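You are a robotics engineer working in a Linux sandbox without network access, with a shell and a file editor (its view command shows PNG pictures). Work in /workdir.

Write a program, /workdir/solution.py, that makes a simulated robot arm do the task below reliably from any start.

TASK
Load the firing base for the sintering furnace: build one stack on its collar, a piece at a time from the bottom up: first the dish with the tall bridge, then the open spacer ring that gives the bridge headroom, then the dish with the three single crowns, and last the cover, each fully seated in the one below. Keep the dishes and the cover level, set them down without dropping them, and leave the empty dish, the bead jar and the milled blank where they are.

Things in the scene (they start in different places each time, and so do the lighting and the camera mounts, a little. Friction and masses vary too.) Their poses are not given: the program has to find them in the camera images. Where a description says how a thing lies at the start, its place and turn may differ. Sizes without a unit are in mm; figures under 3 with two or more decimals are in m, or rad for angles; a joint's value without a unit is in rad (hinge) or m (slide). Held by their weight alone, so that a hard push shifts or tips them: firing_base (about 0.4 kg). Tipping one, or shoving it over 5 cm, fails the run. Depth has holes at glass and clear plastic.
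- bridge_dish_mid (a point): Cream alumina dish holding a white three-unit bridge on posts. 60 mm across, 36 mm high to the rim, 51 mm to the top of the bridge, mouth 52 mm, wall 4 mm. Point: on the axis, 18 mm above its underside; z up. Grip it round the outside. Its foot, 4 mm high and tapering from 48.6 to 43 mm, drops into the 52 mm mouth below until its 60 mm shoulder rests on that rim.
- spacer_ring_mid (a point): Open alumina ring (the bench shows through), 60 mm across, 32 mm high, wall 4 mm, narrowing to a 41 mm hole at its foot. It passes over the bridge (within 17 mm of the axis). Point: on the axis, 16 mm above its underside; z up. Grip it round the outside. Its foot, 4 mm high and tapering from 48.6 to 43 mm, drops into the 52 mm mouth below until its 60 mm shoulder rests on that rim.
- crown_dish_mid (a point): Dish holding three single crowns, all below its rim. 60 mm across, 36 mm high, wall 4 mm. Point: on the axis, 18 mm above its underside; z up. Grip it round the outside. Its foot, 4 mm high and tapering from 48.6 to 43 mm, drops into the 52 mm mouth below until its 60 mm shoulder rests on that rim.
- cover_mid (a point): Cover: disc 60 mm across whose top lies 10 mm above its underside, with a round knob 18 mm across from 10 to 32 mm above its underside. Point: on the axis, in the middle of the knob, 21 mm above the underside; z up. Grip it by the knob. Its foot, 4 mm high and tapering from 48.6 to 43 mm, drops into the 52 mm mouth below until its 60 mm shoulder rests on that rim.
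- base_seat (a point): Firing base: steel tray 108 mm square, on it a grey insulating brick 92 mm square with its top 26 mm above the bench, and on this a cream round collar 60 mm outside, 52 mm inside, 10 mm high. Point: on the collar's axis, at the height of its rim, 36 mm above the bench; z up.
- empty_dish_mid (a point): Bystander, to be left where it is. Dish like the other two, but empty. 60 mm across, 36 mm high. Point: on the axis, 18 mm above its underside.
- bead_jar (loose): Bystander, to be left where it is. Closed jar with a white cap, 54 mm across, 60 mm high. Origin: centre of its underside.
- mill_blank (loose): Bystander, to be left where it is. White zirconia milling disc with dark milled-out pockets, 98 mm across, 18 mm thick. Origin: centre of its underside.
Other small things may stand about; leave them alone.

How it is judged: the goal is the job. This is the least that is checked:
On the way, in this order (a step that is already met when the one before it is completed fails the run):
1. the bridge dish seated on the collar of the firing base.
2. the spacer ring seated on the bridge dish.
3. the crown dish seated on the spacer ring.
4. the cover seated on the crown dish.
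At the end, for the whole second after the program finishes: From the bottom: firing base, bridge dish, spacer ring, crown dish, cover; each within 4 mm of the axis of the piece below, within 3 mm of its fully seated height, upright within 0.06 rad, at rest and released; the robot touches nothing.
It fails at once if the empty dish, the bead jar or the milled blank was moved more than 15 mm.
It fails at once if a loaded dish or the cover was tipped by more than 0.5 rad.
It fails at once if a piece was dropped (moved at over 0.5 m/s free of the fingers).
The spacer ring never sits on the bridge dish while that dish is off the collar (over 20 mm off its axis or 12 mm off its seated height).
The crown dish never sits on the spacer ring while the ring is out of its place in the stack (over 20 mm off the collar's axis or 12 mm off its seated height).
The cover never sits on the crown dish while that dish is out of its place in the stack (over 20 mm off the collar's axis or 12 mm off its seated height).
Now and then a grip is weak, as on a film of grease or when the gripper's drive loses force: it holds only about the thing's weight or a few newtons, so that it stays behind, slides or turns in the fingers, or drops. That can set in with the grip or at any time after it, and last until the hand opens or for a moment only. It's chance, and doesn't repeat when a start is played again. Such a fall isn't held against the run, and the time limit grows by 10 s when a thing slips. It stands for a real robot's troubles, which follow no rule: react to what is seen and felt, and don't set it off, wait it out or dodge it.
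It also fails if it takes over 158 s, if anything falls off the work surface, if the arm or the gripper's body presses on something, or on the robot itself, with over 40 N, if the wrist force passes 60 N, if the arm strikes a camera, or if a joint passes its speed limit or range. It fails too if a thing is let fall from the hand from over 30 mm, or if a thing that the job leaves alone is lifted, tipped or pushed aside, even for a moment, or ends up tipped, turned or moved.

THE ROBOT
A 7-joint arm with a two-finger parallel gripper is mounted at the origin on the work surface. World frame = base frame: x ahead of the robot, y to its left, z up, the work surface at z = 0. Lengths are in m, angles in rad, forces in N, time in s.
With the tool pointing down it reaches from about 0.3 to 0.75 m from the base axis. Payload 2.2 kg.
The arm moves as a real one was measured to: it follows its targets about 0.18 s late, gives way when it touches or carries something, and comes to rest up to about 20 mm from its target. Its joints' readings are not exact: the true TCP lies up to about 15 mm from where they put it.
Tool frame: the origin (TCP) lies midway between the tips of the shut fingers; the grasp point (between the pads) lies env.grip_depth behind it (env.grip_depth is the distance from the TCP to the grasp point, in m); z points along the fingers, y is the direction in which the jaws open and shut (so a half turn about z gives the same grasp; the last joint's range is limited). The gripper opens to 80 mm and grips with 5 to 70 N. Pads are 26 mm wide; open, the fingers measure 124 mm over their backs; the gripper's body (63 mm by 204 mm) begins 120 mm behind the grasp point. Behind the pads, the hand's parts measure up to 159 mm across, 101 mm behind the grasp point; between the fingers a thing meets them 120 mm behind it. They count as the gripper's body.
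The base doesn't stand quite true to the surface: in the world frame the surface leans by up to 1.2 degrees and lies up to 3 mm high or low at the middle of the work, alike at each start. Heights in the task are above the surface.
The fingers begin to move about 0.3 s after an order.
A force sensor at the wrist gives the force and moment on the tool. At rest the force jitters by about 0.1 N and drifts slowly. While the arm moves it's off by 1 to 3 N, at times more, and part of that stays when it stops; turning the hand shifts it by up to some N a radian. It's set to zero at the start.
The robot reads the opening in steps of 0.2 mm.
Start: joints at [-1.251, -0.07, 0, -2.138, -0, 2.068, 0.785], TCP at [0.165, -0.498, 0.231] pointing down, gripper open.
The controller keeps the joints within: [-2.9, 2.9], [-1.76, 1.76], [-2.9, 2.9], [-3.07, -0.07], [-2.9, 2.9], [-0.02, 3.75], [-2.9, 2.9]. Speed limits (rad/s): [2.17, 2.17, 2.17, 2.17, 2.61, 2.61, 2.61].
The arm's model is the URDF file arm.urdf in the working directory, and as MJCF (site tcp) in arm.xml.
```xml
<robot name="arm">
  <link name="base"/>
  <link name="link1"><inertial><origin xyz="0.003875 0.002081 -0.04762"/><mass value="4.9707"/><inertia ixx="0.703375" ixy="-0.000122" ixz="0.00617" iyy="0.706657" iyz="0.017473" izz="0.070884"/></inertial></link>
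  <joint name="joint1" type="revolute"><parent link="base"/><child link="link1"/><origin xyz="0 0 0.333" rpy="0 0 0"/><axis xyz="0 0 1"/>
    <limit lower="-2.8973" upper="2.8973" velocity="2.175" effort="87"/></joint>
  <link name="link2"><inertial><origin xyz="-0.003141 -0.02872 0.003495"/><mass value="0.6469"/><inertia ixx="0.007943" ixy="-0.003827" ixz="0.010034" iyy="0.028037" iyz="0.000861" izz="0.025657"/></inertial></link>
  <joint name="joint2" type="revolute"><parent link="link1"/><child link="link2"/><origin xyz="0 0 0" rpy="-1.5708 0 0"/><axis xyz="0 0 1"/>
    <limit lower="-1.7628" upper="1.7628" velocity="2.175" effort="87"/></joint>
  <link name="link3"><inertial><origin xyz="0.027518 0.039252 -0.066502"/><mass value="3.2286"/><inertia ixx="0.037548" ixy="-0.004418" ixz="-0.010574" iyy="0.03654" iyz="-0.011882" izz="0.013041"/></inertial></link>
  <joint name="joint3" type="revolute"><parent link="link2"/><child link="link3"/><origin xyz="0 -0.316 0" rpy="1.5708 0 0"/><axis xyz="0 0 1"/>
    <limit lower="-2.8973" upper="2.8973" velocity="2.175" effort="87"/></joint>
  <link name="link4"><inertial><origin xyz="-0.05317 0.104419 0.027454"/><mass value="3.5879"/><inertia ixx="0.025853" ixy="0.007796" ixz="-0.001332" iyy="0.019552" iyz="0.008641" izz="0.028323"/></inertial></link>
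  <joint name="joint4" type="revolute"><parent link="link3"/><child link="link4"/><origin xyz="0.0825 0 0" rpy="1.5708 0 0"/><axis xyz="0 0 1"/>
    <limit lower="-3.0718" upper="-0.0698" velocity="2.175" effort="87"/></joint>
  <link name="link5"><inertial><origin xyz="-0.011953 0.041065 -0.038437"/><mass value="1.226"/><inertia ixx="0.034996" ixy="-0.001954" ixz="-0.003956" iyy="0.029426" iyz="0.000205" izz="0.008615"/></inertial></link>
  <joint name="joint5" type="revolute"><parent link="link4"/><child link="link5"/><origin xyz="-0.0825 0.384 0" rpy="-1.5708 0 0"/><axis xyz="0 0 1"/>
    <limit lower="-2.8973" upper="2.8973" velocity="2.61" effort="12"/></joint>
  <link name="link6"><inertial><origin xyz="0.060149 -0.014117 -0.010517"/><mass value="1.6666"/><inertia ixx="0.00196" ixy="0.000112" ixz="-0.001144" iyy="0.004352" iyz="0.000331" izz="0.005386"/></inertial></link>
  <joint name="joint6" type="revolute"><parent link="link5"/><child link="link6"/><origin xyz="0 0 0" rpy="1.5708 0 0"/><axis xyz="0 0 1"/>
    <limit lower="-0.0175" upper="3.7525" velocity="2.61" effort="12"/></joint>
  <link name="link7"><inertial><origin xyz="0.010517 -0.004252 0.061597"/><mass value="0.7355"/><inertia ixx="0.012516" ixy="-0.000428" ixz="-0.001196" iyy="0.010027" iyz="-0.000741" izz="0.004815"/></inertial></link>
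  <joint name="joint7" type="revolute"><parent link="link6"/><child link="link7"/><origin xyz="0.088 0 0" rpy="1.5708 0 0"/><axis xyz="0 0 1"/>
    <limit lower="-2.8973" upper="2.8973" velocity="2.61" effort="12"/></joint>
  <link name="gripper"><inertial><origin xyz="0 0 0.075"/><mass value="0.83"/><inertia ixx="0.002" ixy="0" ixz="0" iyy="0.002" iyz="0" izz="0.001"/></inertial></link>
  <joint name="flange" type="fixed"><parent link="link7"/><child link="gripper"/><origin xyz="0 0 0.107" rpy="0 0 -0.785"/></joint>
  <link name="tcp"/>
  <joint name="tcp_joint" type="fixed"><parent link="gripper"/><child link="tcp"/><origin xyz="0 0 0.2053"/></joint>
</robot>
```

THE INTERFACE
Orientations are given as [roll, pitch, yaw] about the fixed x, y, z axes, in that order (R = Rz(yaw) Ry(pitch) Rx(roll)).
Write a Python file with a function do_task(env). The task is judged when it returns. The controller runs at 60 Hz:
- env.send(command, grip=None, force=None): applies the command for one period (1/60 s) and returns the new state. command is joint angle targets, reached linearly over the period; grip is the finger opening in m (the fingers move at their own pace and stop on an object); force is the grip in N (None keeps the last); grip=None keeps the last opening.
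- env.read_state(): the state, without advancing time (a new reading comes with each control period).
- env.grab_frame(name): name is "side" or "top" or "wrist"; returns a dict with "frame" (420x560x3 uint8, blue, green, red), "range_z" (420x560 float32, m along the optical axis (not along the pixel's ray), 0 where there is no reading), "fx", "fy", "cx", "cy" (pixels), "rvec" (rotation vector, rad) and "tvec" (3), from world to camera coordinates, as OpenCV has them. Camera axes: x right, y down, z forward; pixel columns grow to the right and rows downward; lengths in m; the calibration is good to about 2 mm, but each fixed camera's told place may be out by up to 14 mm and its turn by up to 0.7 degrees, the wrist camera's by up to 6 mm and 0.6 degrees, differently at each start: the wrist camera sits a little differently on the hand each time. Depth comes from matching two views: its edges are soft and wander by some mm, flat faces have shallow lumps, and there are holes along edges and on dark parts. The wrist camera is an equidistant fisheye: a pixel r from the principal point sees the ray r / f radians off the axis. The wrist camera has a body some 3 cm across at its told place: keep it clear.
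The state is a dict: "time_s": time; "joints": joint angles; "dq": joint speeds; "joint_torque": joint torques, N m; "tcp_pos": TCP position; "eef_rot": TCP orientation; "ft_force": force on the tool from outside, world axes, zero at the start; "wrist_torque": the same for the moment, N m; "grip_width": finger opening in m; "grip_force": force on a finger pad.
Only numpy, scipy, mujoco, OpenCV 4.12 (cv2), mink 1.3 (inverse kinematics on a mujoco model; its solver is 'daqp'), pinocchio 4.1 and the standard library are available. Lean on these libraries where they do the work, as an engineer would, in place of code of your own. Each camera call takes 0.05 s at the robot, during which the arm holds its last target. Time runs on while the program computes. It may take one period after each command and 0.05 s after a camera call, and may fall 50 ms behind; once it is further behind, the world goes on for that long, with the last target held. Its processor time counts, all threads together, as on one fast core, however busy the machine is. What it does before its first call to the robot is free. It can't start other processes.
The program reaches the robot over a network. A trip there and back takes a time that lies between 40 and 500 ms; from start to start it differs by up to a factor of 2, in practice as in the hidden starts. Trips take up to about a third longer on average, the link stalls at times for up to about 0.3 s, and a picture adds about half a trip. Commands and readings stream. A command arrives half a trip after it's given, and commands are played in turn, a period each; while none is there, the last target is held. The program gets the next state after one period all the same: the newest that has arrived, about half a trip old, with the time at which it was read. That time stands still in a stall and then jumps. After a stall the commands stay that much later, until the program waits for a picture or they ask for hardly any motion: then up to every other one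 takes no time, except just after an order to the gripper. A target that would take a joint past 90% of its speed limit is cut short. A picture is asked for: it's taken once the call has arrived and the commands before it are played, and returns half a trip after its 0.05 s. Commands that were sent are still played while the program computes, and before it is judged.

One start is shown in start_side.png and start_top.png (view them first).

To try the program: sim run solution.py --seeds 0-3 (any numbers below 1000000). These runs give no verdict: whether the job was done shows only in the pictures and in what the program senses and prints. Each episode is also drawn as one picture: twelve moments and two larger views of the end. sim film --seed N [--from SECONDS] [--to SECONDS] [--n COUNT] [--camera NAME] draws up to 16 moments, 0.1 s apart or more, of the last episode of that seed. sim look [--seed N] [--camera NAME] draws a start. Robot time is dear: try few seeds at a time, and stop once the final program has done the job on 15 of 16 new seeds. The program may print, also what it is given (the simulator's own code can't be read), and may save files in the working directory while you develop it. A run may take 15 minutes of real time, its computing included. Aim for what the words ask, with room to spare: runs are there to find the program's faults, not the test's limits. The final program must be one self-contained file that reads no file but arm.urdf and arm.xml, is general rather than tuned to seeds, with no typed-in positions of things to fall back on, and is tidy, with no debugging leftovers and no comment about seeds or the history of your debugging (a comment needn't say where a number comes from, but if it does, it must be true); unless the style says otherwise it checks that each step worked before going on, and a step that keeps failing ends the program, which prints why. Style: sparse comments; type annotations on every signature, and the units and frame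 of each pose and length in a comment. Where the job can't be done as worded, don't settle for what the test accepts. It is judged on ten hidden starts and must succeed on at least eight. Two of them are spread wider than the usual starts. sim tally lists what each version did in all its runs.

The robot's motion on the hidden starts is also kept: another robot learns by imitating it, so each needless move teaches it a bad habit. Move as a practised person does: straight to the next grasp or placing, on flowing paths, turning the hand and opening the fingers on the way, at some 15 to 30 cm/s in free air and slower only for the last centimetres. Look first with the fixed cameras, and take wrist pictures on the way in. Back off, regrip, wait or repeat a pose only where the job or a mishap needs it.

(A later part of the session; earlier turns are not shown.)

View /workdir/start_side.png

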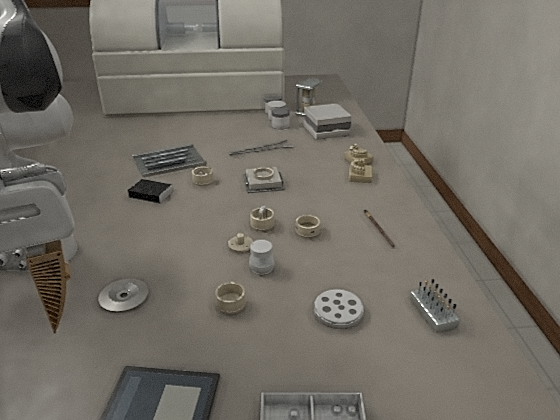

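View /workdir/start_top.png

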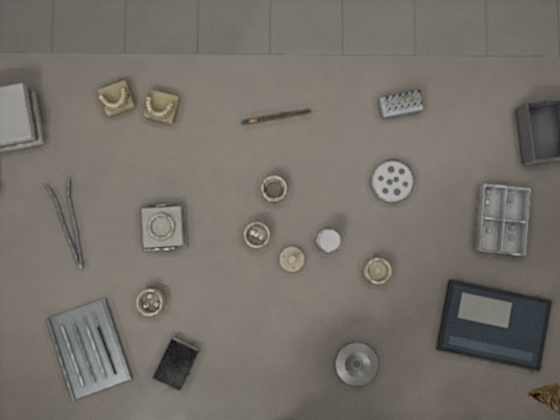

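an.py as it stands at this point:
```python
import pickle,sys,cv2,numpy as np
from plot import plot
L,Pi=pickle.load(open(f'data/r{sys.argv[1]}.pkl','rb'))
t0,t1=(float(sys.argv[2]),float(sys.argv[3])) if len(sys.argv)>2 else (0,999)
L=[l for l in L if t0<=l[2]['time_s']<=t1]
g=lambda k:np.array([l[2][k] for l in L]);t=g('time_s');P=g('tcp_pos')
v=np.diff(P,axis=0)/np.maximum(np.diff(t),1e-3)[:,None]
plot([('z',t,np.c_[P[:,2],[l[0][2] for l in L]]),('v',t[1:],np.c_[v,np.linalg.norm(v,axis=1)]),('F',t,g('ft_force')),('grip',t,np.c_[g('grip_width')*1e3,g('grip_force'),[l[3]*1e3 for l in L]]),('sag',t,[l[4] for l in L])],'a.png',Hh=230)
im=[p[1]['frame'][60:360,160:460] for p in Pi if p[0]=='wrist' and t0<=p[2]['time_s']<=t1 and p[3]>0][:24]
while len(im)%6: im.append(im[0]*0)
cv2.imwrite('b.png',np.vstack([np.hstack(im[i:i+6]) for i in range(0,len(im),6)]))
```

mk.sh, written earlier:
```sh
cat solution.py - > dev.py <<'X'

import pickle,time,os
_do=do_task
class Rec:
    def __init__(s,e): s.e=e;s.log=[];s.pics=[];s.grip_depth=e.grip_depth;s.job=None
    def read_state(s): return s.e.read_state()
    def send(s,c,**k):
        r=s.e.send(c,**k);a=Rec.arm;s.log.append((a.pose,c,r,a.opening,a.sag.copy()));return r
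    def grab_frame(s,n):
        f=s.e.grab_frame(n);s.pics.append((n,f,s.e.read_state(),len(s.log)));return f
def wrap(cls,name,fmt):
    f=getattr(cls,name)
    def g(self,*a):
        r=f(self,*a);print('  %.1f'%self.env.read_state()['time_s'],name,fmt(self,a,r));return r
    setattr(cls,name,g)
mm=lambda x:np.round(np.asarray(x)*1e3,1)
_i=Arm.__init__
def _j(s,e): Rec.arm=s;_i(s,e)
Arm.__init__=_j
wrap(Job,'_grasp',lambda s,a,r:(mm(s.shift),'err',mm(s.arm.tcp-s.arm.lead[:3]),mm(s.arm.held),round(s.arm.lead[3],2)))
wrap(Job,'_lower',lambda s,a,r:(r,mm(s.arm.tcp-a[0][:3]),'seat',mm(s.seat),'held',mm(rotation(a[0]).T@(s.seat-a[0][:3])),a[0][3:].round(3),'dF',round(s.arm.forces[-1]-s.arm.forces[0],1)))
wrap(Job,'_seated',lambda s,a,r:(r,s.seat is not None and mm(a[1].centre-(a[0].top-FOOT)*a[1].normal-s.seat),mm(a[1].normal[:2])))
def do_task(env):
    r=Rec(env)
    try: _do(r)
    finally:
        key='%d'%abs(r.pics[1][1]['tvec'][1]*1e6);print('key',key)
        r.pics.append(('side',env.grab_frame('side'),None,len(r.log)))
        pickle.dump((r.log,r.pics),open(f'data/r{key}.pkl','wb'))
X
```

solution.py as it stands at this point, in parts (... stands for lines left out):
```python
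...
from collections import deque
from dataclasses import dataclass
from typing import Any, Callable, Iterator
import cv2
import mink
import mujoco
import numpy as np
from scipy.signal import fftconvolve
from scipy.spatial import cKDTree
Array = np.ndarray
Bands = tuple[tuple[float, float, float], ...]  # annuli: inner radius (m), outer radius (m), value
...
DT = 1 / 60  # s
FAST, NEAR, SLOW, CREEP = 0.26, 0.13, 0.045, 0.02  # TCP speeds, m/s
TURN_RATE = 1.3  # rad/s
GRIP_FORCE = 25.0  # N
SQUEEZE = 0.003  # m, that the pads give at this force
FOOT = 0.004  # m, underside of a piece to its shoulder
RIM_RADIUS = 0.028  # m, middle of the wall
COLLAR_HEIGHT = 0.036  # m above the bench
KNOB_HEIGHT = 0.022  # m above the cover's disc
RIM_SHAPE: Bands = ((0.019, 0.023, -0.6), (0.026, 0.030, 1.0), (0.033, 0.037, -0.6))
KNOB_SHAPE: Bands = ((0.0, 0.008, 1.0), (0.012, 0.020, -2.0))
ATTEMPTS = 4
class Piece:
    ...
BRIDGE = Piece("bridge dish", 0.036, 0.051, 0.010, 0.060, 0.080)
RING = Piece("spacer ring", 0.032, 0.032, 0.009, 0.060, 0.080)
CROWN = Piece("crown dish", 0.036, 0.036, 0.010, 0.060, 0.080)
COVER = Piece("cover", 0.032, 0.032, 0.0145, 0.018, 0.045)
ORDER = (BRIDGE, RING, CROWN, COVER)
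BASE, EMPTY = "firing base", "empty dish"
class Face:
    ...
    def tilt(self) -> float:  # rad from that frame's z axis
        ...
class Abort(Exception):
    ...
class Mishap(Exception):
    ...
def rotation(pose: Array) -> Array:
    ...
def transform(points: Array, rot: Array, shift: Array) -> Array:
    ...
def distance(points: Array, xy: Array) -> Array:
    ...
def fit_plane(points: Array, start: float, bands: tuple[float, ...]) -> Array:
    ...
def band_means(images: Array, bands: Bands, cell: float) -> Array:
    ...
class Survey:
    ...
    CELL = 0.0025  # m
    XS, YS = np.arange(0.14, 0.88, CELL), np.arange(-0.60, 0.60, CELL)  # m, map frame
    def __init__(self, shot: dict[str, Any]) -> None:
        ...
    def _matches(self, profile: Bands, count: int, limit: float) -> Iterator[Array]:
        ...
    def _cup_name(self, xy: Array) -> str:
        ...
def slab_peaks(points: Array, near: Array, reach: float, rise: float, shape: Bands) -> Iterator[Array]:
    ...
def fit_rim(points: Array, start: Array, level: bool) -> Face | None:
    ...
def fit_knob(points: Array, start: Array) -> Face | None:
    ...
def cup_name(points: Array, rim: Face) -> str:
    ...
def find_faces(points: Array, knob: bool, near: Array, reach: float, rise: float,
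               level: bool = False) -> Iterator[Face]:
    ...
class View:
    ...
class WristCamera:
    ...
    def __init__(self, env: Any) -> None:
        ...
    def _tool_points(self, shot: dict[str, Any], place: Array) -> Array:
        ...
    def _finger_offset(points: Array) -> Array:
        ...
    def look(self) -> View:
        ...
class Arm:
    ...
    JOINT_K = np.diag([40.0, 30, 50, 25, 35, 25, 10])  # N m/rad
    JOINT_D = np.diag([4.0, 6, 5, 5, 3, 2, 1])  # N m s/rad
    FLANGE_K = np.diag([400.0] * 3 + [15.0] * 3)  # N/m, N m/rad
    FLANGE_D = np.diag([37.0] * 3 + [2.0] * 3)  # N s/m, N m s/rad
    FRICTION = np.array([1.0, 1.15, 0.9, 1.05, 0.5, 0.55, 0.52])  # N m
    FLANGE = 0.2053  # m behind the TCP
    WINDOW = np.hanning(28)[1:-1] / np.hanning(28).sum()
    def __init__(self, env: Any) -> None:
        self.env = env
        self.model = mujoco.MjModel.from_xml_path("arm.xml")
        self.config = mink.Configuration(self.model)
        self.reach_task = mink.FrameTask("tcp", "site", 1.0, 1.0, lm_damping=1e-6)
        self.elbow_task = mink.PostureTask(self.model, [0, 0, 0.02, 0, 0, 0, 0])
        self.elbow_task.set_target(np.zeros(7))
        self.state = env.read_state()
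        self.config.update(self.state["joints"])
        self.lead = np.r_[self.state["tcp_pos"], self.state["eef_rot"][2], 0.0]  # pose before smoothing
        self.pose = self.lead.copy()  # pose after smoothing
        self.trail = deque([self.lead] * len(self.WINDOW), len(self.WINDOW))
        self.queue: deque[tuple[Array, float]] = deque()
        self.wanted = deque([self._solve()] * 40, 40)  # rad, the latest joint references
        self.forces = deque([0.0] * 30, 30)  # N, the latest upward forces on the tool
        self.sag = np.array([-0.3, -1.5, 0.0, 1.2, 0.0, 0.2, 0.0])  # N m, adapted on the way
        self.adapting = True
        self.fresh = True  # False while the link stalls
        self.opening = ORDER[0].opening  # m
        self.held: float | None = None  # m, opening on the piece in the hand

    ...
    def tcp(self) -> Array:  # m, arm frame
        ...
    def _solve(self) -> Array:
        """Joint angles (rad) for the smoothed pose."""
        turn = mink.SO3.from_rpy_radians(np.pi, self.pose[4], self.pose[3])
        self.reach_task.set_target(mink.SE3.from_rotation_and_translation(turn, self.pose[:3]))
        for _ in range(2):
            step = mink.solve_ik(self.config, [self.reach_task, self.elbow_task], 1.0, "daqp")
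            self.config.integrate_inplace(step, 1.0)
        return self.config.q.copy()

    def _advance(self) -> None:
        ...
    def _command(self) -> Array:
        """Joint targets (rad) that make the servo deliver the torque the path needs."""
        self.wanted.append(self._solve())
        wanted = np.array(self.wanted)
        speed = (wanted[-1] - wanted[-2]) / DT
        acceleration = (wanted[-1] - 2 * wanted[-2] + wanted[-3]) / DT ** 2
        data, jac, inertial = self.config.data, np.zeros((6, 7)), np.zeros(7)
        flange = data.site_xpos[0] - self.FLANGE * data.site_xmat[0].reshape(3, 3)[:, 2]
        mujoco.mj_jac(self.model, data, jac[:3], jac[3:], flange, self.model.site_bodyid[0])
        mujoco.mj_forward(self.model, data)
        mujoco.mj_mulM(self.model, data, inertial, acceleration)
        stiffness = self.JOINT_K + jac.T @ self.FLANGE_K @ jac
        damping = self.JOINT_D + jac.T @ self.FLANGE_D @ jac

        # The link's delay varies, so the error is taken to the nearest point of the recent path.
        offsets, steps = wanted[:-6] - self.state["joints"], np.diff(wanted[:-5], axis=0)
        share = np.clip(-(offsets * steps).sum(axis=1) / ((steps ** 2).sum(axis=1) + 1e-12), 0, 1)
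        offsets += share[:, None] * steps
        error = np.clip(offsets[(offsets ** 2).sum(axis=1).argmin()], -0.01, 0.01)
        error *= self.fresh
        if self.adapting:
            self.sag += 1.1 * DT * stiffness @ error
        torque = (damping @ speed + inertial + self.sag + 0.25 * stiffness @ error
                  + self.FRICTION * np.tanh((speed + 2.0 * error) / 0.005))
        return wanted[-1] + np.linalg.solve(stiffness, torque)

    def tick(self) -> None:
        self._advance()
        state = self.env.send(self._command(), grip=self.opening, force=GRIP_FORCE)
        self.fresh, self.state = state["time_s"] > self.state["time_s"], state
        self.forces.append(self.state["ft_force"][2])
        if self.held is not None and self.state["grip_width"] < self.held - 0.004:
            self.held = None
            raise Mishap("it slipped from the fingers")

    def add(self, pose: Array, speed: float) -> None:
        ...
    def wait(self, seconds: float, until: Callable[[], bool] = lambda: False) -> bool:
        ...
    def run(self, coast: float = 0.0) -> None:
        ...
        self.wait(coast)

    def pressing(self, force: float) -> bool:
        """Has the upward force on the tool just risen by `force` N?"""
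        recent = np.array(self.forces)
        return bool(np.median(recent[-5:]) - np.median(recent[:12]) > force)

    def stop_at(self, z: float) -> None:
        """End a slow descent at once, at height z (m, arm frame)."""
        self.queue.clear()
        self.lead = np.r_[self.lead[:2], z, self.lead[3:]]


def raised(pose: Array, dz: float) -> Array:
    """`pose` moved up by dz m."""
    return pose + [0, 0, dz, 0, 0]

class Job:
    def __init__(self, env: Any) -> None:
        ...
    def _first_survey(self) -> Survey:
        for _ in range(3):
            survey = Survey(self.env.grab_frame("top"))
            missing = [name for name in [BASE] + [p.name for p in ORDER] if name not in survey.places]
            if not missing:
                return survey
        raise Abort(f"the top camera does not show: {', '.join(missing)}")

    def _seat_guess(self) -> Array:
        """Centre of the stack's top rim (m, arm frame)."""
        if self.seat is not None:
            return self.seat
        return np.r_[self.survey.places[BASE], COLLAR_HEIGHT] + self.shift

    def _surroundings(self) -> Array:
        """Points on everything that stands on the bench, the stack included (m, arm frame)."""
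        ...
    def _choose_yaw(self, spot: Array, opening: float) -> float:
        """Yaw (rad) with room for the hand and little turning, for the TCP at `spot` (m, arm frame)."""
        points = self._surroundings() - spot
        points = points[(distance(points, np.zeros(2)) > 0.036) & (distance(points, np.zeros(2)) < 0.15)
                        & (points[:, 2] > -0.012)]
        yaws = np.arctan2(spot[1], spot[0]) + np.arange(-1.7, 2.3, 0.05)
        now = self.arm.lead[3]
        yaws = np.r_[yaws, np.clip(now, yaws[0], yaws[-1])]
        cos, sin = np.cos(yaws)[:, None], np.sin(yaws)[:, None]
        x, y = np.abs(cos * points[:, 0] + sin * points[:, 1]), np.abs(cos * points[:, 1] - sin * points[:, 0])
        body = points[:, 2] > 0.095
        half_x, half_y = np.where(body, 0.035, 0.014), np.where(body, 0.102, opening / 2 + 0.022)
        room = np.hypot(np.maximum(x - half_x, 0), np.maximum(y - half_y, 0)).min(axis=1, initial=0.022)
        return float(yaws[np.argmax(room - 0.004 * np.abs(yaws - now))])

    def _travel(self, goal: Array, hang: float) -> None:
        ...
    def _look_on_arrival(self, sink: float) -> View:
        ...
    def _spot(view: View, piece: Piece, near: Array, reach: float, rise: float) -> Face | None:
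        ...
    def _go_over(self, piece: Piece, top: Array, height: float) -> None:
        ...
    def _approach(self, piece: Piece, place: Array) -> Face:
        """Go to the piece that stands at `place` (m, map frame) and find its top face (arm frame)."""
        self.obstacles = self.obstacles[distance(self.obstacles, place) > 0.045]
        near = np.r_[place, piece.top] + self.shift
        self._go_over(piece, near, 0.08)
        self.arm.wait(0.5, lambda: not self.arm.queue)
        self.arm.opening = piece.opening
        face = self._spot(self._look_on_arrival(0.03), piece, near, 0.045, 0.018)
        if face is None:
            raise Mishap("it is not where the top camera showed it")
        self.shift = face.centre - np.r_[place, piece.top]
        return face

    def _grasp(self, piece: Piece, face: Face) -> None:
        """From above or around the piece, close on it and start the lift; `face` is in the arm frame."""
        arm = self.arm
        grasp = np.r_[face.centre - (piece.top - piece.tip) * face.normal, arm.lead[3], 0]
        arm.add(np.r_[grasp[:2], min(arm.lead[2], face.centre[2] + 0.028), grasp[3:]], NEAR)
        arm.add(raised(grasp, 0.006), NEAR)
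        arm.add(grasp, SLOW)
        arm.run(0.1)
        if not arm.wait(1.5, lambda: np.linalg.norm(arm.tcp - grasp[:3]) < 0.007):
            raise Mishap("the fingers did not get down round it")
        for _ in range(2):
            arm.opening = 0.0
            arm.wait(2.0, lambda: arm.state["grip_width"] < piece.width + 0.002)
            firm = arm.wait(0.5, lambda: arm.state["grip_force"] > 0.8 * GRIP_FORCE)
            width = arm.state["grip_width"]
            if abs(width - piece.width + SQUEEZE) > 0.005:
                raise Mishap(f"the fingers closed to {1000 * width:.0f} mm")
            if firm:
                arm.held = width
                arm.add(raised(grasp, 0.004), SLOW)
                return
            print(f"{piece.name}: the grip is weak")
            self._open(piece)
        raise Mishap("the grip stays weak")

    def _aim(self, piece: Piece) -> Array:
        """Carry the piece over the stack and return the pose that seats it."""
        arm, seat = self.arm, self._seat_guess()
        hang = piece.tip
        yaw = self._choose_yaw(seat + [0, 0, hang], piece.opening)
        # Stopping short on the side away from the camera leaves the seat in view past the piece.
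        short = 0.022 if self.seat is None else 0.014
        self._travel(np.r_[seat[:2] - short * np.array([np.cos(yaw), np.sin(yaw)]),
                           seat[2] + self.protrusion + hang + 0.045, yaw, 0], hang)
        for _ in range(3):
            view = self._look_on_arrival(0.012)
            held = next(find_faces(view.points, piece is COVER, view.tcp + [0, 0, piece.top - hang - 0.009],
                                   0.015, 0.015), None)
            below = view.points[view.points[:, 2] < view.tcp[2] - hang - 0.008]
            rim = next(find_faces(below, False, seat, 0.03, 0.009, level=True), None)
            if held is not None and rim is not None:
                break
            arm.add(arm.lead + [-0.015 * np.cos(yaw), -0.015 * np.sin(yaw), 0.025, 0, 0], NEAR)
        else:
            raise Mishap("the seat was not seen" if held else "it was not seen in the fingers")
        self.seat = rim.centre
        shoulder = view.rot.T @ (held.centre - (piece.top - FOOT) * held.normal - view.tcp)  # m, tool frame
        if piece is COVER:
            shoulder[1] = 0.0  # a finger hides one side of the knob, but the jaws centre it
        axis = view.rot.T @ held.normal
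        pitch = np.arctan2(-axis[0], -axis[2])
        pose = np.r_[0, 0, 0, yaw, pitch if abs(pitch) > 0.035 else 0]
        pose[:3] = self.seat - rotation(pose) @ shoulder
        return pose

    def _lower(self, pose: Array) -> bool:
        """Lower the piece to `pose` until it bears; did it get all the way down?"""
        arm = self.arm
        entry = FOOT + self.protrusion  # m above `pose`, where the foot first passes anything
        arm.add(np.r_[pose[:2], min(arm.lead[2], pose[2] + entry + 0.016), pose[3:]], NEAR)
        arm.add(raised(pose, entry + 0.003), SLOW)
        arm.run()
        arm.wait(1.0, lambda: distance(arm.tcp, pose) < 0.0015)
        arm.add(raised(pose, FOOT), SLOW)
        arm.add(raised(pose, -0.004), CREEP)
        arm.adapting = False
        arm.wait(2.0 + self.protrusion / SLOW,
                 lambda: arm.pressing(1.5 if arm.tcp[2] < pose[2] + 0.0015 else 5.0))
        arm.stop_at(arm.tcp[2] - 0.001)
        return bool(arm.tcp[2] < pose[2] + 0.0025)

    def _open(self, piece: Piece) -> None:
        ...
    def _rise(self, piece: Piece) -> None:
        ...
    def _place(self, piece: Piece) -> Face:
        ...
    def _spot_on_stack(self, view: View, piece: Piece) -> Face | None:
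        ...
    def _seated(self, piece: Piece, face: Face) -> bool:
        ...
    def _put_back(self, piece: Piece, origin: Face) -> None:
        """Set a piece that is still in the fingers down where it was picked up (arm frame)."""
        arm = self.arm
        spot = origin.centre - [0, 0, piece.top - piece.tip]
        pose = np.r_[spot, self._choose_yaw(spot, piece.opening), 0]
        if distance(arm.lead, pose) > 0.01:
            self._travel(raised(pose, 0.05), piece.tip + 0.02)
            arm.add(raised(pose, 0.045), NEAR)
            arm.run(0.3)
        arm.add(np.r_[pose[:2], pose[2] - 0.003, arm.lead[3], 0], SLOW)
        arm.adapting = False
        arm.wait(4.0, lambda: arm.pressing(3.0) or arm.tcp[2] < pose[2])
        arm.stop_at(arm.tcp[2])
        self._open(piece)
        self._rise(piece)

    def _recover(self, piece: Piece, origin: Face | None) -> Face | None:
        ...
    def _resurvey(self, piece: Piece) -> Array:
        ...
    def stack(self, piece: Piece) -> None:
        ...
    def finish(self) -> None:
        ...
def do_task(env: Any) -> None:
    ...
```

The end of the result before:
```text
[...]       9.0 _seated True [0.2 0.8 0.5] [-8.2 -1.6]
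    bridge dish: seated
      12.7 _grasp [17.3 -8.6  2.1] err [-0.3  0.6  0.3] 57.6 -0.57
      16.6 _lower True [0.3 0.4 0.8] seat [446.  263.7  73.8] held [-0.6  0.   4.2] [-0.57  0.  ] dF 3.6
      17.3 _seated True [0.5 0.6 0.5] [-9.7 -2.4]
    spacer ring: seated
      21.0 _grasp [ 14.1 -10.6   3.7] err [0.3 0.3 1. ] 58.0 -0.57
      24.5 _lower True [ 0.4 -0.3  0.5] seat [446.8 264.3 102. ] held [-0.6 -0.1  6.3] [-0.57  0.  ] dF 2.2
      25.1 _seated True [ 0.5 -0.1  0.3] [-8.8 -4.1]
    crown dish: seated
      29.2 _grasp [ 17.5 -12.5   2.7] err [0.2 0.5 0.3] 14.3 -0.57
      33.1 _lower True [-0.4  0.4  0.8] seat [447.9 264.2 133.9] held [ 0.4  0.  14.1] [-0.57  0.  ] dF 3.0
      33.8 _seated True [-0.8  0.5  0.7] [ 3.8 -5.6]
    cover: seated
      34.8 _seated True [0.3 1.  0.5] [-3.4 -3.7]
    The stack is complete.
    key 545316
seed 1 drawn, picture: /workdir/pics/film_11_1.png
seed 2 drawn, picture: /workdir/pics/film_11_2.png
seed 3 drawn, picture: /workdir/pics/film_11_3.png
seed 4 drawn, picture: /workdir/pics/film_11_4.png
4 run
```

```bash
cd /workdir; python an.py 545316; sed -i 's/piece, near, 0.045, 0.018)/piece, near, 0.06, 0.018)/' solution.py; sh mk.sh; sim run dev.py --seeds 5-10 > o.txt; grep -v '_grasp\|_lower True\|_seated True\|: seated\|printed\|drawn' o.txt
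```

View /workdir/a.png

```text
seed 5: ran (31.29 s, 0.06 s of it while the program computed)
  peaks (forces smoothed over 0.04 s; joint_speed as a share of its limit): {'wrist_N': 3.64, 'joint_speed': 0.47}
    The stack is complete.
    key 535398
seed 6: ran (36.48 s, 0.07 s of it while the program computed)
  peaks (forces smoothed over 0.04 s; joint_speed as a share of its limit): {'wrist_N': 3.76, 'joint_speed': 0.5}
    crown dish: it slipped from the fingers
      20.9 _seated False [  7.1 305.9 -91.8] [-5.9  8.5]
    The stack is complete.
    key 548127
seed 7: ran (32.3 s, 0.26 s of it while the program computed)
  peaks (forces smoothed over 0.04 s; joint_speed as a share of its limit): {'wrist_N': 3.64, 'joint_speed': 0.43}
    The stack is complete.
    key 543606
seed 8: ran (35.46 s, 0.13 s of it while the program computed)
  peaks (forces smoothed over 0.04 s; joint_speed as a share of its limit): {'wrist_N': 4.53, 'joint_speed': 0.52}
    The stack is complete.
    key 543979
seed 9: ran (32.29 s, 0.07 s of it while the program computed)
  peaks (forces smoothed over 0.04 s; joint_speed as a share of its limit): {'wrist_N': 3.46, 'joint_speed': 0.45}
    The stack is complete.
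    key 560878
seed 10: ran (31.03 s)
  peaks (forces smoothed over 0.04 s; joint_speed as a share of its limit): {'wrist_N': 3.38, 'joint_speed': 0.45}
    The stack is complete.
    key 521186
6 run
```

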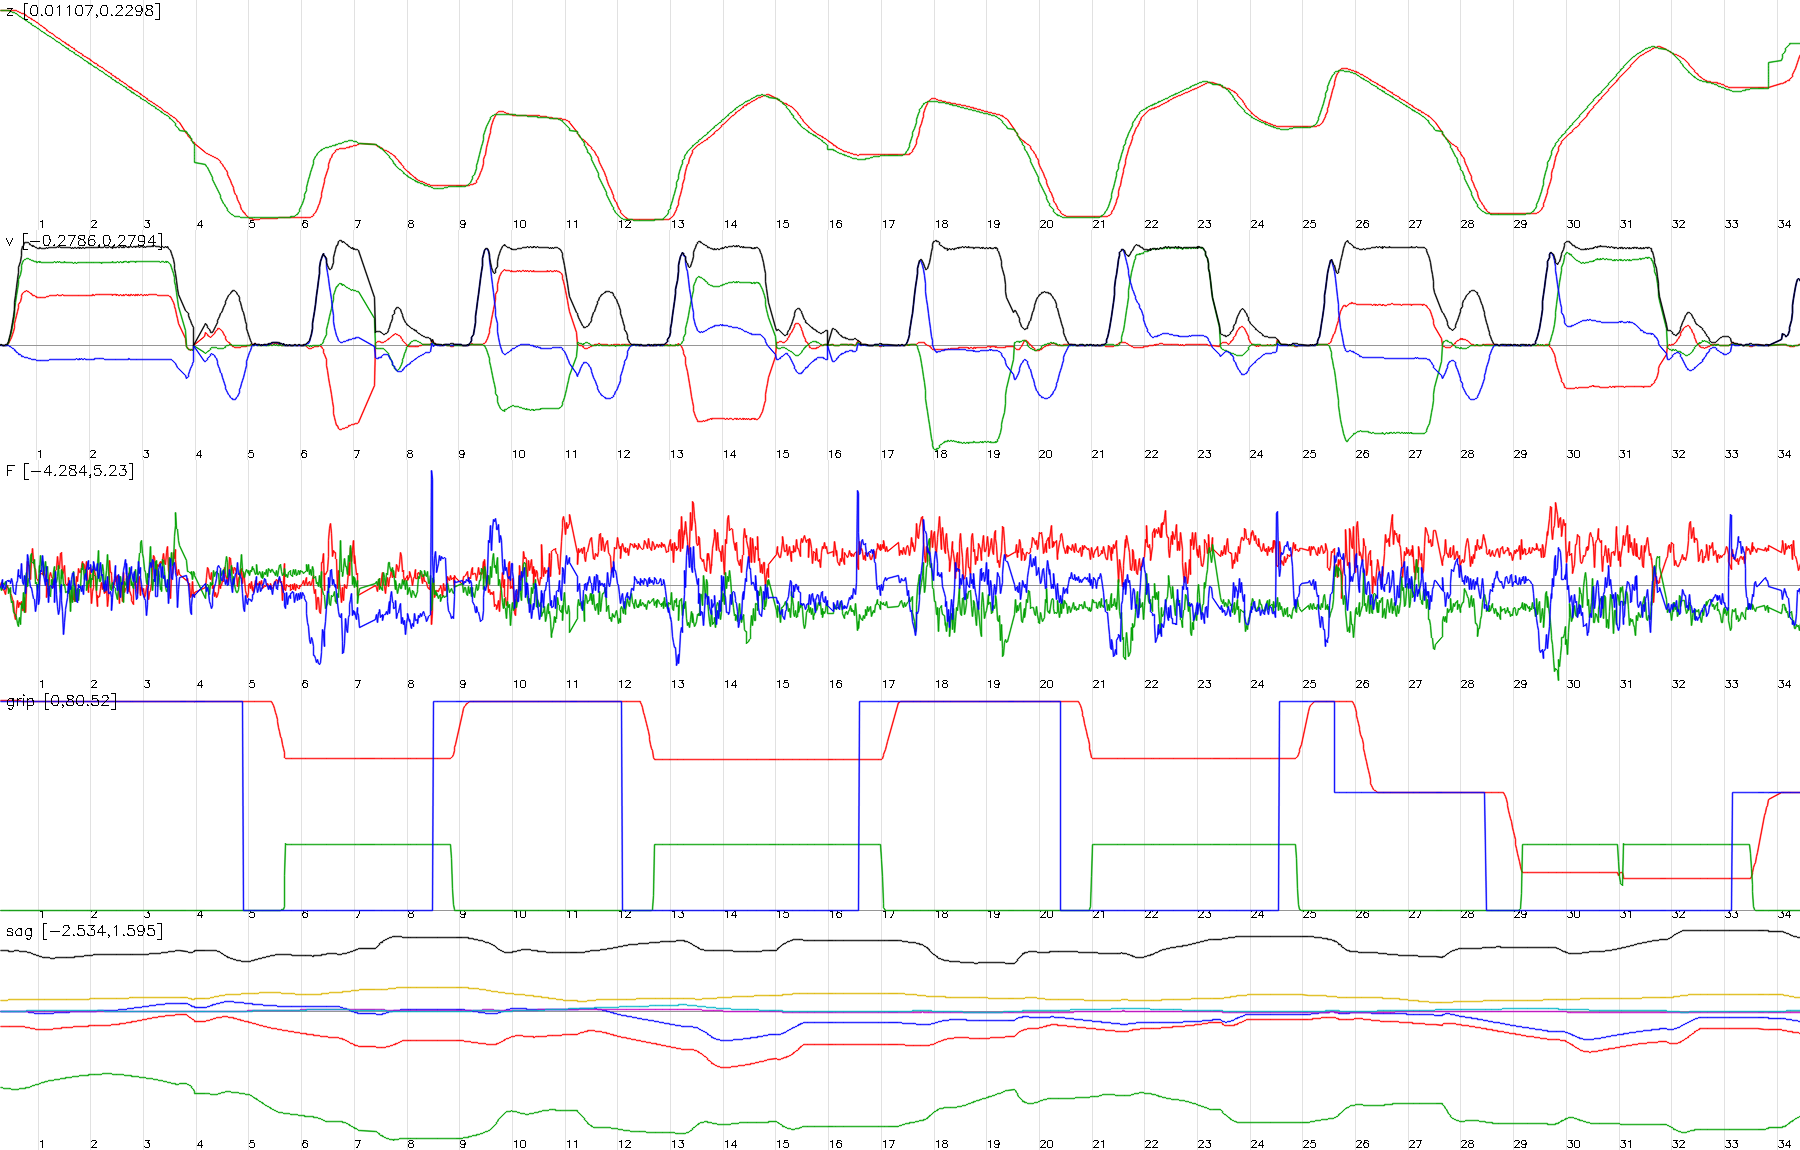

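```bash
cd /workdir; grep -A22 '^seed 6: ran' o.txt; grep '_lower\|_seated' o.txt | cut -c1-130; python an.py 548127 15 28; sim film --seed 6 --from 17 --to 23 --n 12
```

View /workdir/a.png

```text
seed 6: ran (36.48 s, 0.07 s of it while the program computed)
  peaks (forces smoothed over 0.04 s; joint_speed as a share of its limit): {'wrist_N': 3.76, 'joint_speed': 0.5}
  printed:
      4.4 _grasp [ 7.2 -4.8  4.5] err [ 0.6  0.1 -0.2] 57.8 -1.25
      6.8 _lower True [ 0.2  0.7 -0.1] seat [ 574.9 -327.9   40.5] held [-0.9 -0.1  5.6] [-1.251  0.   ] dF 3.0
      7.4 _seated True [ 0.3  0.4 -0.2] [ 4.2 16.4]
    bridge dish: seated
      10.5 _grasp [ 6.2 -3.1  5.5] err [-0.2 -0.5  1.2] 57.6 -1.25
      13.9 _lower True [-0.3 -0.2 -0.1] seat [ 575.7 -327.6   72.4] held [-1.  -0.1  6.1] [-1.251  0.   ] dF 4.3
      14.8 _seated True [ 0.2 -0.5 -0.1] [ 1.9 19.2]
    spacer ring: seated
      18.5 _grasp [ 9.5 -6.4  4.6] err [0.3 0.1 1.5] 57.3 -1.18
    crown dish: it slipped from the fingers
      20.9 _seated False [  7.1 305.9 -91.8] [-5.9  8.5]
      22.6 _grasp [ 9.5 -6.4  4.6] err [ 0.4 -0.1 -0.1] 57.1 -1.18
      25.9 _lower True [-0.   1.  -0.2] seat [ 576.1 -327.6  100.5] held [-1.3 -0.2  5.6] [-1.181  0.   ] dF 5.3
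      26.6 _seated True [ 0.3  0.7 -0.2] [ 1.6 18.1]
    crown dish: seated
      30.1 _grasp [15.3 -9.9  4.5] err [0.2 0.4 0.2] 12.6 -1.18
      33.6 _lower True [-0.3 -0.2  0.2] seat [ 576.7 -326.4  132.4] held [-0.4 -0.  10.8] [-1.181  0.   ] dF 3.6
      34.2 _seated True [-0.4  0.1  0.4] [10.5  7.7]
    cover: seated
      35.0 _seated True [-0.2 -0.9  0.3] [ 3.6 12.6]
      6.4 _lower True [-0.2 -0.5 -0.5] seat [ 595.7 -160.4   40. ] held [-0.7  0.1  6.2] [-1.251  0.   ] dF 2.0
      7.0 _seated True [ 0.7 -0.6 -0.5] [ 0.1 17.5]
      12.5 _lower True [-0.5 -0.1 -0.4] seat [ 596.5 -161.5   71.8] held [-1.4 -0.1  6.2] [-0.968  0.   ] dF 2.1
      13.1 _seated True [ 0.3 -0.1 -0.4] [-2.6 18.4]
      19.7 _lower True [-0.4  1.3 -0.4] seat [ 596.5 -161.4   99.9] held [-1.9 -0.2  8.2] [-0.968  0.   ] dF 3.7
      20.3 _seated True [ 0.2  1.1 -0.5] [-1.8 19.4]
      28.4 _lower True [-0.1  0.6  0.5] seat [ 596.5 -160.1  131.5] held [-1.4 -0.  11.2] [-0.188  0.   ] dF 3.0
      29.0 _seated True [-0.4  0.4  0.4] [ 4.8 14. ]
      29.8 _seated True [-0.3  0.1  0.5] [1.7 9.7]
      6.8 _lower True [ 0.2  0.7 -0.1] seat [ 574.9 -327.9   40.5] held [-0.9 -0.1  5.6] [-1.251  0.   ] dF 3.0
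      7.4 _seated True [ 0.3  0.4 -0.2] [ 4.2 16.4]
      13.9 _lower True [-0.3 -0.2 -0.1] seat [ 575.7 -327.6   72.4] held [-1.  -0.1  6.1] [-1.251  0.   ] dF 4.3
      14.8 _seated True [ 0.2 -0.5 -0.1] [ 1.9 19.2]
      20.9 _seated False [  7.1 305.9 -91.8] [-5.9  8.5]
      25.9 _lower True [-0.   1.  -0.2] seat [ 576.1 -327.6  100.5] held [-1.3 -0.2  5.6] [-1.181  0.   ] dF 5.3
      26.6 _seated True [ 0.3  0.7 -0.2] [ 1.6 18.1]
      33.6 _lower True [-0.3 -0.2  0.2] seat [ 576.7 -326.4  132.4] held [-0.4 -0.  10.8] [-1.181  0.   ] dF 3.6
      34.2 _seated True [-0.4  0.1  0.4] [10.5  7.7]
      35.0 _seated True [-0.2 -0.9  0.3] [ 3.6 12.6]
      8.5 _lower True [0.3 0.3 0. ] seat [ 534.1 -280.5   40.5] held [-0.6 -0.2  5.3] [-1.219  0.   ] dF 6.6
      9.1 _seated True [ 0.6  0.  -0.1] [ 4.6 14.6]
      16.1 _lower True [-0.3  0.1  0.4] seat [ 534.5 -280.6   72. ] held [-0.1 -0.   5.9] [0.197 0.   ] dF 2.8
      16.8 _seated True [ 0.2 -0.1  0.4] [ 5.3 11.9]
      22.3 _lower True [0.1 0.8 0.5] seat [ 533.9 -281.6  100. ] held [ 1.1 -0.1  6.8] [0.197 0.   ] dF 2.6
      23.0 _seated True [0.4 0.6 0.4] [ 5.2 11.5]
      29.1 _lower True [-0.1  0.6  0.6] seat [ 533.1 -282.   131.9] held [ 1.  -0.  10.7] [0.197 0.   ] dF 3.1
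      29.8 _seated True [-0.1  0.6  0.9] [11.6 13.2]
      30.6 _seated True [-0.3 -0.3  0.9] [ 8.3 10.9]
      7.4 _lower True [ 0.6  0.1 -0.1] seat [ 412.6 -201.3   40.5] held [-1.2  0.5  4.8] [-1.135  0.   ] dF 3.7
      7.9 _seated True [ 0.7  0.1 -0.1] [ 4.2 14.8]
      17.1 _lower True [ 0.2  0.5 -0. ] seat [ 413.2 -201.1   72.6] held [-1.3  0.1  5.3] [-1.135  0.   ] dF 5.1
      17.8 _seated True [ 0.3  0.2 -0.1] [ 5.3 15.6]
      24.1 _lower True [-0.1  1.  -0.1] seat [ 413.3 -200.6  100.6] held [-2.   0.3  5.7] [-1.135  0.   ] dF 3.7
      24.6 _seated True [ 0.1  0.8 -0.1] [ 4.3 16.3]
      32.6 _lower True [0.1 0.9 0.3] seat [ 413.  -199.7  132.6] held [-0.9 -0.  10.6] [-1.104  0.   ] dF 5.9
      33.2 _seated True [0.1 0.5 0.4] [6.4 7.1]
      34.0 _seated True [0.2 0.2 0.4] [7.  9.9]
      8.2 _lower True [ 0.   0.7 -0.3] seat [577.9 287.3  42.3] held [-1.9  0.1  5.9] [-1.245  0.   ] dF 1.9
      8.8 _seated True [ 0.4  1.  -0.4] [-7.3 13.4]
      16.0 _lower True [-0.2  0.4 -0.1] seat [579.4 287.8  74. ] held [-1.9 -0.   6. ] [-1.237  0.   ] dF 2.0
      16.6 _seated True [ 0.   0.7 -0.2] [-9.9 14.9]
      22.1 _lower True [-0.7 -0.1 -0.6] seat [580.4 289.1 102.3] held [-2.  -0.2  7.4] [-0.534  0.   ] dF 4.1
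      22.9 _seated True [-0.1  0.1 -0.5] [-15.7   8.6]
      29.5 _lower True [-0.6  0.4  0.1] seat [580.6 288.5 134.2] held [-1.3  0.  10.9] [-0.534  0.   ] dF 2.4
      30.1 _seated True [0.  0.7 0. ] [-7.1 11.3]
      30.9 _seated True [1. 0. 0.] [-11.9   5.8]
      7.9 _lower True [-0.   0.3 -0.2] seat [598.6 103.2  40.2] held [-1.6 -0.1  5.5] [-1.251  0.   ] dF 5.5
      8.5 _seated True [ 0.8  0.4 -0.4] [-11.2   6.6]
      15.9 _lower True [ 0.1 -0.3 -0. ] seat [600.6 103.4  72. ] held [-0.8 -0.1  6. ] [-1.251  0.   ] dF 1.9
      16.5 _seated True [ 0.5 -0.1 -0.2] [-10.6   9.5]
      21.9 _lower True [-0.2 -0.5 -0.2] seat [602.  103.6 100.1] held [-1.3 -0.1  7.1] [-1.251  0.   ] dF 2.8
      22.4 _seated True [ 0.4 -0.3 -0.3] [-9.4  8.8]
      28.2 _lower True [-0.3  0.1  0.1] seat [603.2 103.5 132.1] held [-1.1  0.  11.9] [-1.251  0.   ] dF 2.1
      28.8 _seated True [0.6 0.2 0.1] [-7.   0.3]
      29.6 _seated True [ 1.3 -0.2  0.2] [-7.2  4.8]
picture: /workdir/pics/part_0_6.png
```

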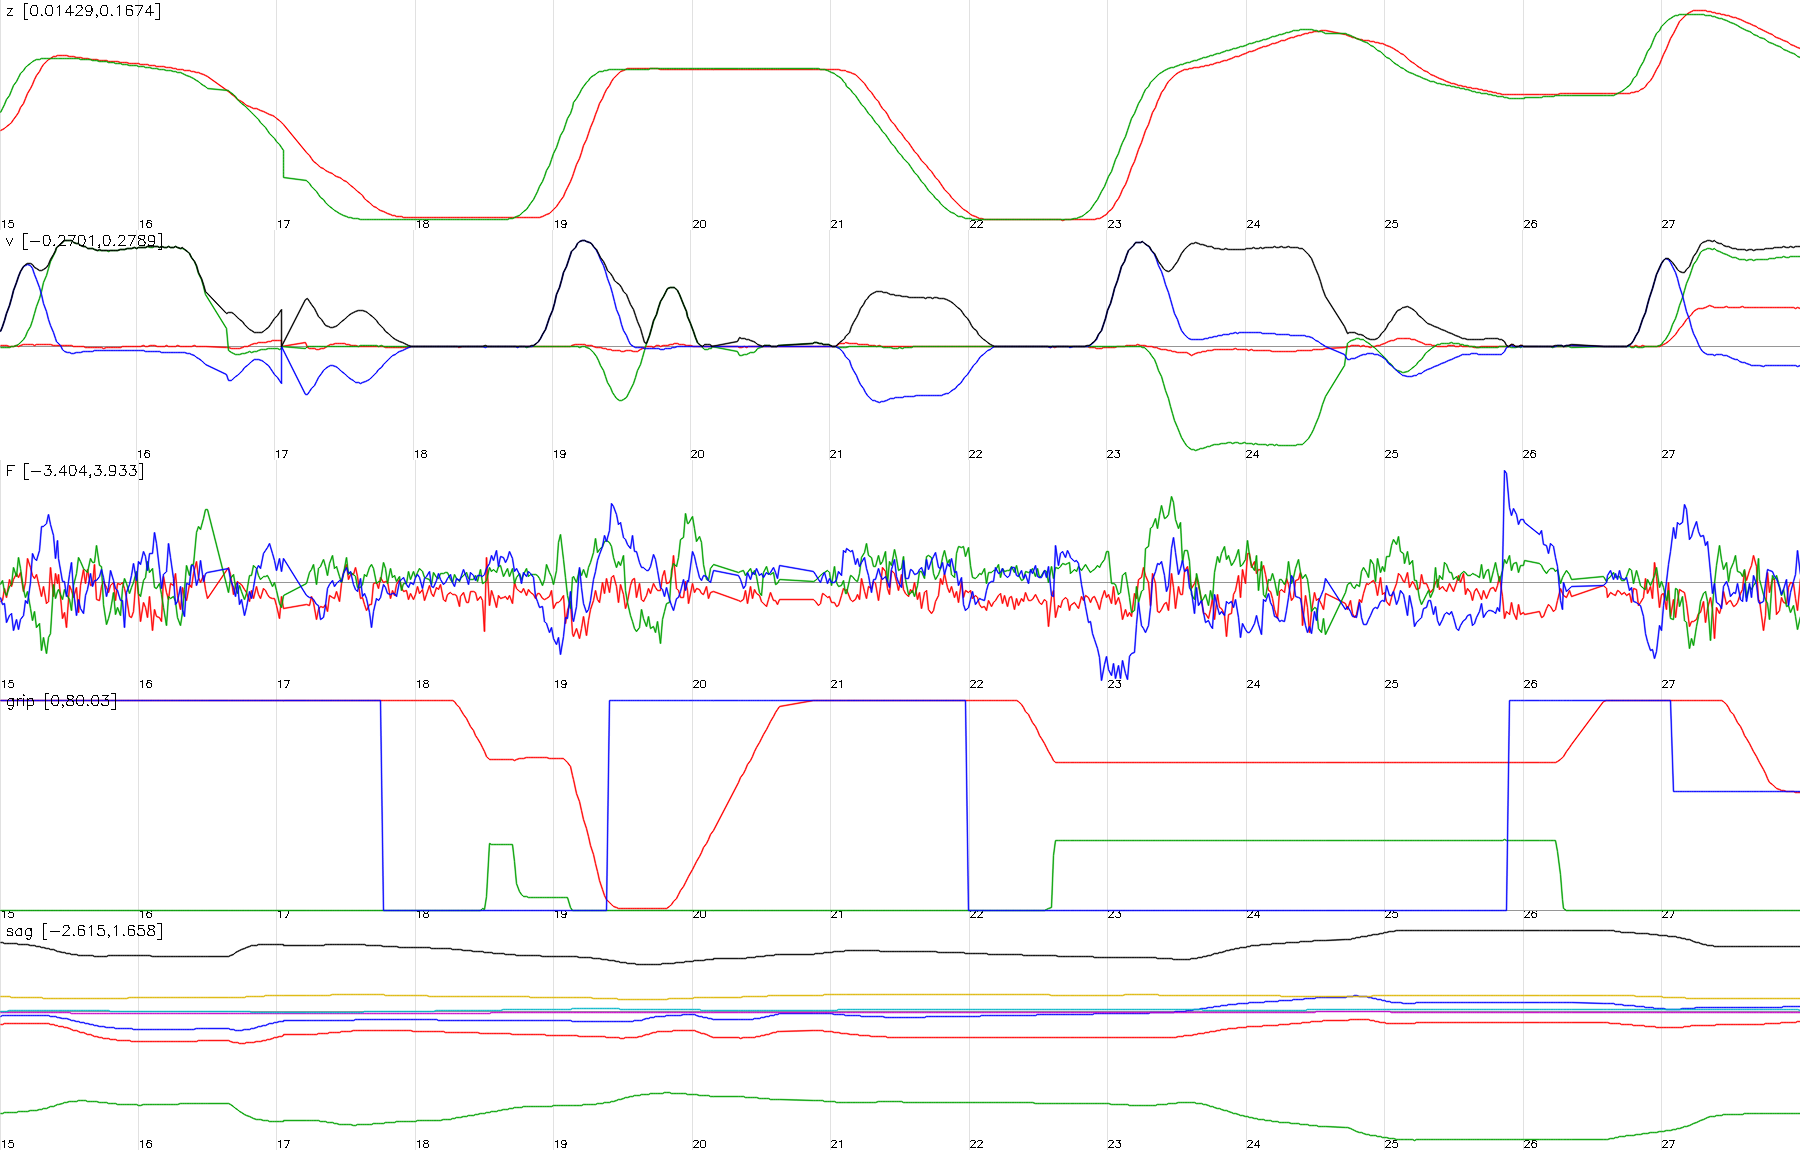

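```bash
cd /workdir; python - <<'E'
s=open('solution.py').read()
def rep(a,b):
    global s
    assert s.count(a)==1,(s.count(a),a)
    s=s.replace(a,b)
rep("self.held: float | None = None  # m, opening on the piece in the hand","self.held: Piece | None = None")
rep('< self.held - 0.004:','< self.held.width - 0.010:')
rep("acceleration = (wanted[-1] - 2 * wanted[-2] + wanted[-3]) / DT ** 2","acceleration = np.clip((wanted[-1] - 2 * wanted[-2] + wanted[-3]) / DT ** 2, -6, 6)")
rep('''    def stop_at(self, z: float) -> None:
        """End a slow descent at once, at height z (m, arm frame)."""
        self.queue.clear()
        self.lead = np.r_[self.lead[:2], z, self.lead[3:]]
''','''    def firm(self) -> bool:
        return bool(self.state["grip_force"] > 0.6 * GRIP_FORCE)

    def stop_at(self, z: float) -> None:
        """Cut a slow vertical move short and settle at height z (m, arm frame)."""
        self.queue.clear()
        self.trail.extend([self.pose] * len(self.trail))
        self.lead = np.r_[self.lead[:2], z, self.lead[3:]]
''')
a=s.index("        for _ in range(2):\n            arm.opening = 0.0");b=s.index('            print(f"{piece.name}: the grip is weak")')
s=s[:a]+'''        for _ in range(3):
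            arm.opening = 0.0
            arm.wait(2.0, lambda: arm.state["grip_width"] < piece.width + 0.002)
            arm.wait(0.5, arm.firm)
            width = arm.state["grip_width"]
            if abs(width - piece.width + SQUEEZE) > 0.006:
                raise Mishap(f"the fingers closed to {1000 * width:.0f} mm")
            arm.add(raised(grasp, 0.004), SLOW)
            arm.add(raised(grasp, 0.06), FAST)
            arm.wait(1.0, lambda: not arm.firm() or arm.pose[2] > grasp[2] + 0.005)
            if arm.firm():
                arm.held = piece
                return
            arm.stop_at(grasp[2])
'''+s[b:]
rep("""        arm.wait(2.0 + self.protrusion / SLOW,
                 lambda: arm.pressing(1.5 if arm.tcp[2] < pose[2] + 0.0015 else 5.0))""",
"""        arm.wait(2.0 + self.protrusion / SLOW, lambda: arm.tcp[2] < pose[2] - 0.002
                 or arm.pressing(1.5 if arm.tcp[2] < pose[2] + 0.0015 else 5.0))""")
rep("lambda: arm.pressing(3.0) or arm.tcp[2] < pose[2])","lambda: arm.tcp[2] < pose[2] + (0.026 if arm.pressing(3.0) else 0.0))")
rep("np.arange(-1.7, 2.3, 0.05)","np.arange(-1.6, 2.3, 0.05)")
open('solution.py','w').write(s)
E
sed -i 's/mm(s.arm.held)/mm(s.arm.state["grip_width"])/' mk.sh
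cat > off2.py <<'E'
import pickle,glob,numpy as np,cv2,solution as S
np.set_printoptions(precision=1,suppress=True,linewidth=170)
rows={}
for fn in glob.glob('data/r*.pkl'):
    L,P=pickle.load(open(fn,'rb'));s=S.Survey(P[1][1])
    for n,xy in s.places.items():
        r=np.hypot(s.XS[:,None]-xy[0],s.YS-xy[1]);ins=s.height[r<.015];hi=np.percentile(ins,90)
        w=s.cream[(r>.024)&(r<.03)].mean()-np.percentile(s.cream[r<.018],10)
        pr={'cover':((0,.006,.027),(.015,.026,.01),(.035,.04,.001)),S.BASE:((0,.02,.026),(.024,.03,.031),(.035,.043,.026))}.get(n,((.023,.029,.022),(.036,.041,.001)))
        mis=np.sqrt(np.mean([((s.height[(r>=a)&(r<b)]-h)**2).mean() for a,b,h in pr]))
        rows.setdefault(n,[]).append(np.r_[xy*1e3,mis*1e3,ins.mean()*1e3,hi*1e3,w*1e3,(hi-.0165)/.003+(w-.012)/.012])
for n,v in rows.items(): v=np.array(v);print(n,len(v),v.min(0),v.max(0))
E
python off2.py
```

```text
crown dish 11 [ 420.  -262.5    2.9   12.2   17.7   16.8    1. ] [665.  302.5   4.5  15.1  20.7  36.    2.9]
spacer ring 11 [ 400.  -322.5    3.6   -1.8    0.9    2.1   -6. ] [707.5 260.    6.    2.    5.1  15.9  -3.7]
empty dish 11 [ 400.  -280.     2.8    9.2   10.9   -9.8   -3.4] [652.5 315.    4.9  12.5  14.6   4.3  -2.3]
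bridge dish 11 [ 427.5 -315.     2.6   22.6   39.3   35.5   10.1] [692.5 355.    4.8  26.2  42.9  45.3  11.3]
cover 11 [ 385.  -170.     2.1   17.1   27.    -4.8    2.2] [702.5 355.    3.3  19.8  30.3   1.    3.5]
firing base 11 [ 387.5 -322.5    1.9   24.2   26.3   16.2    3.7] [590.  300.    2.6  26.6  28.8  21.2   4.6]
```

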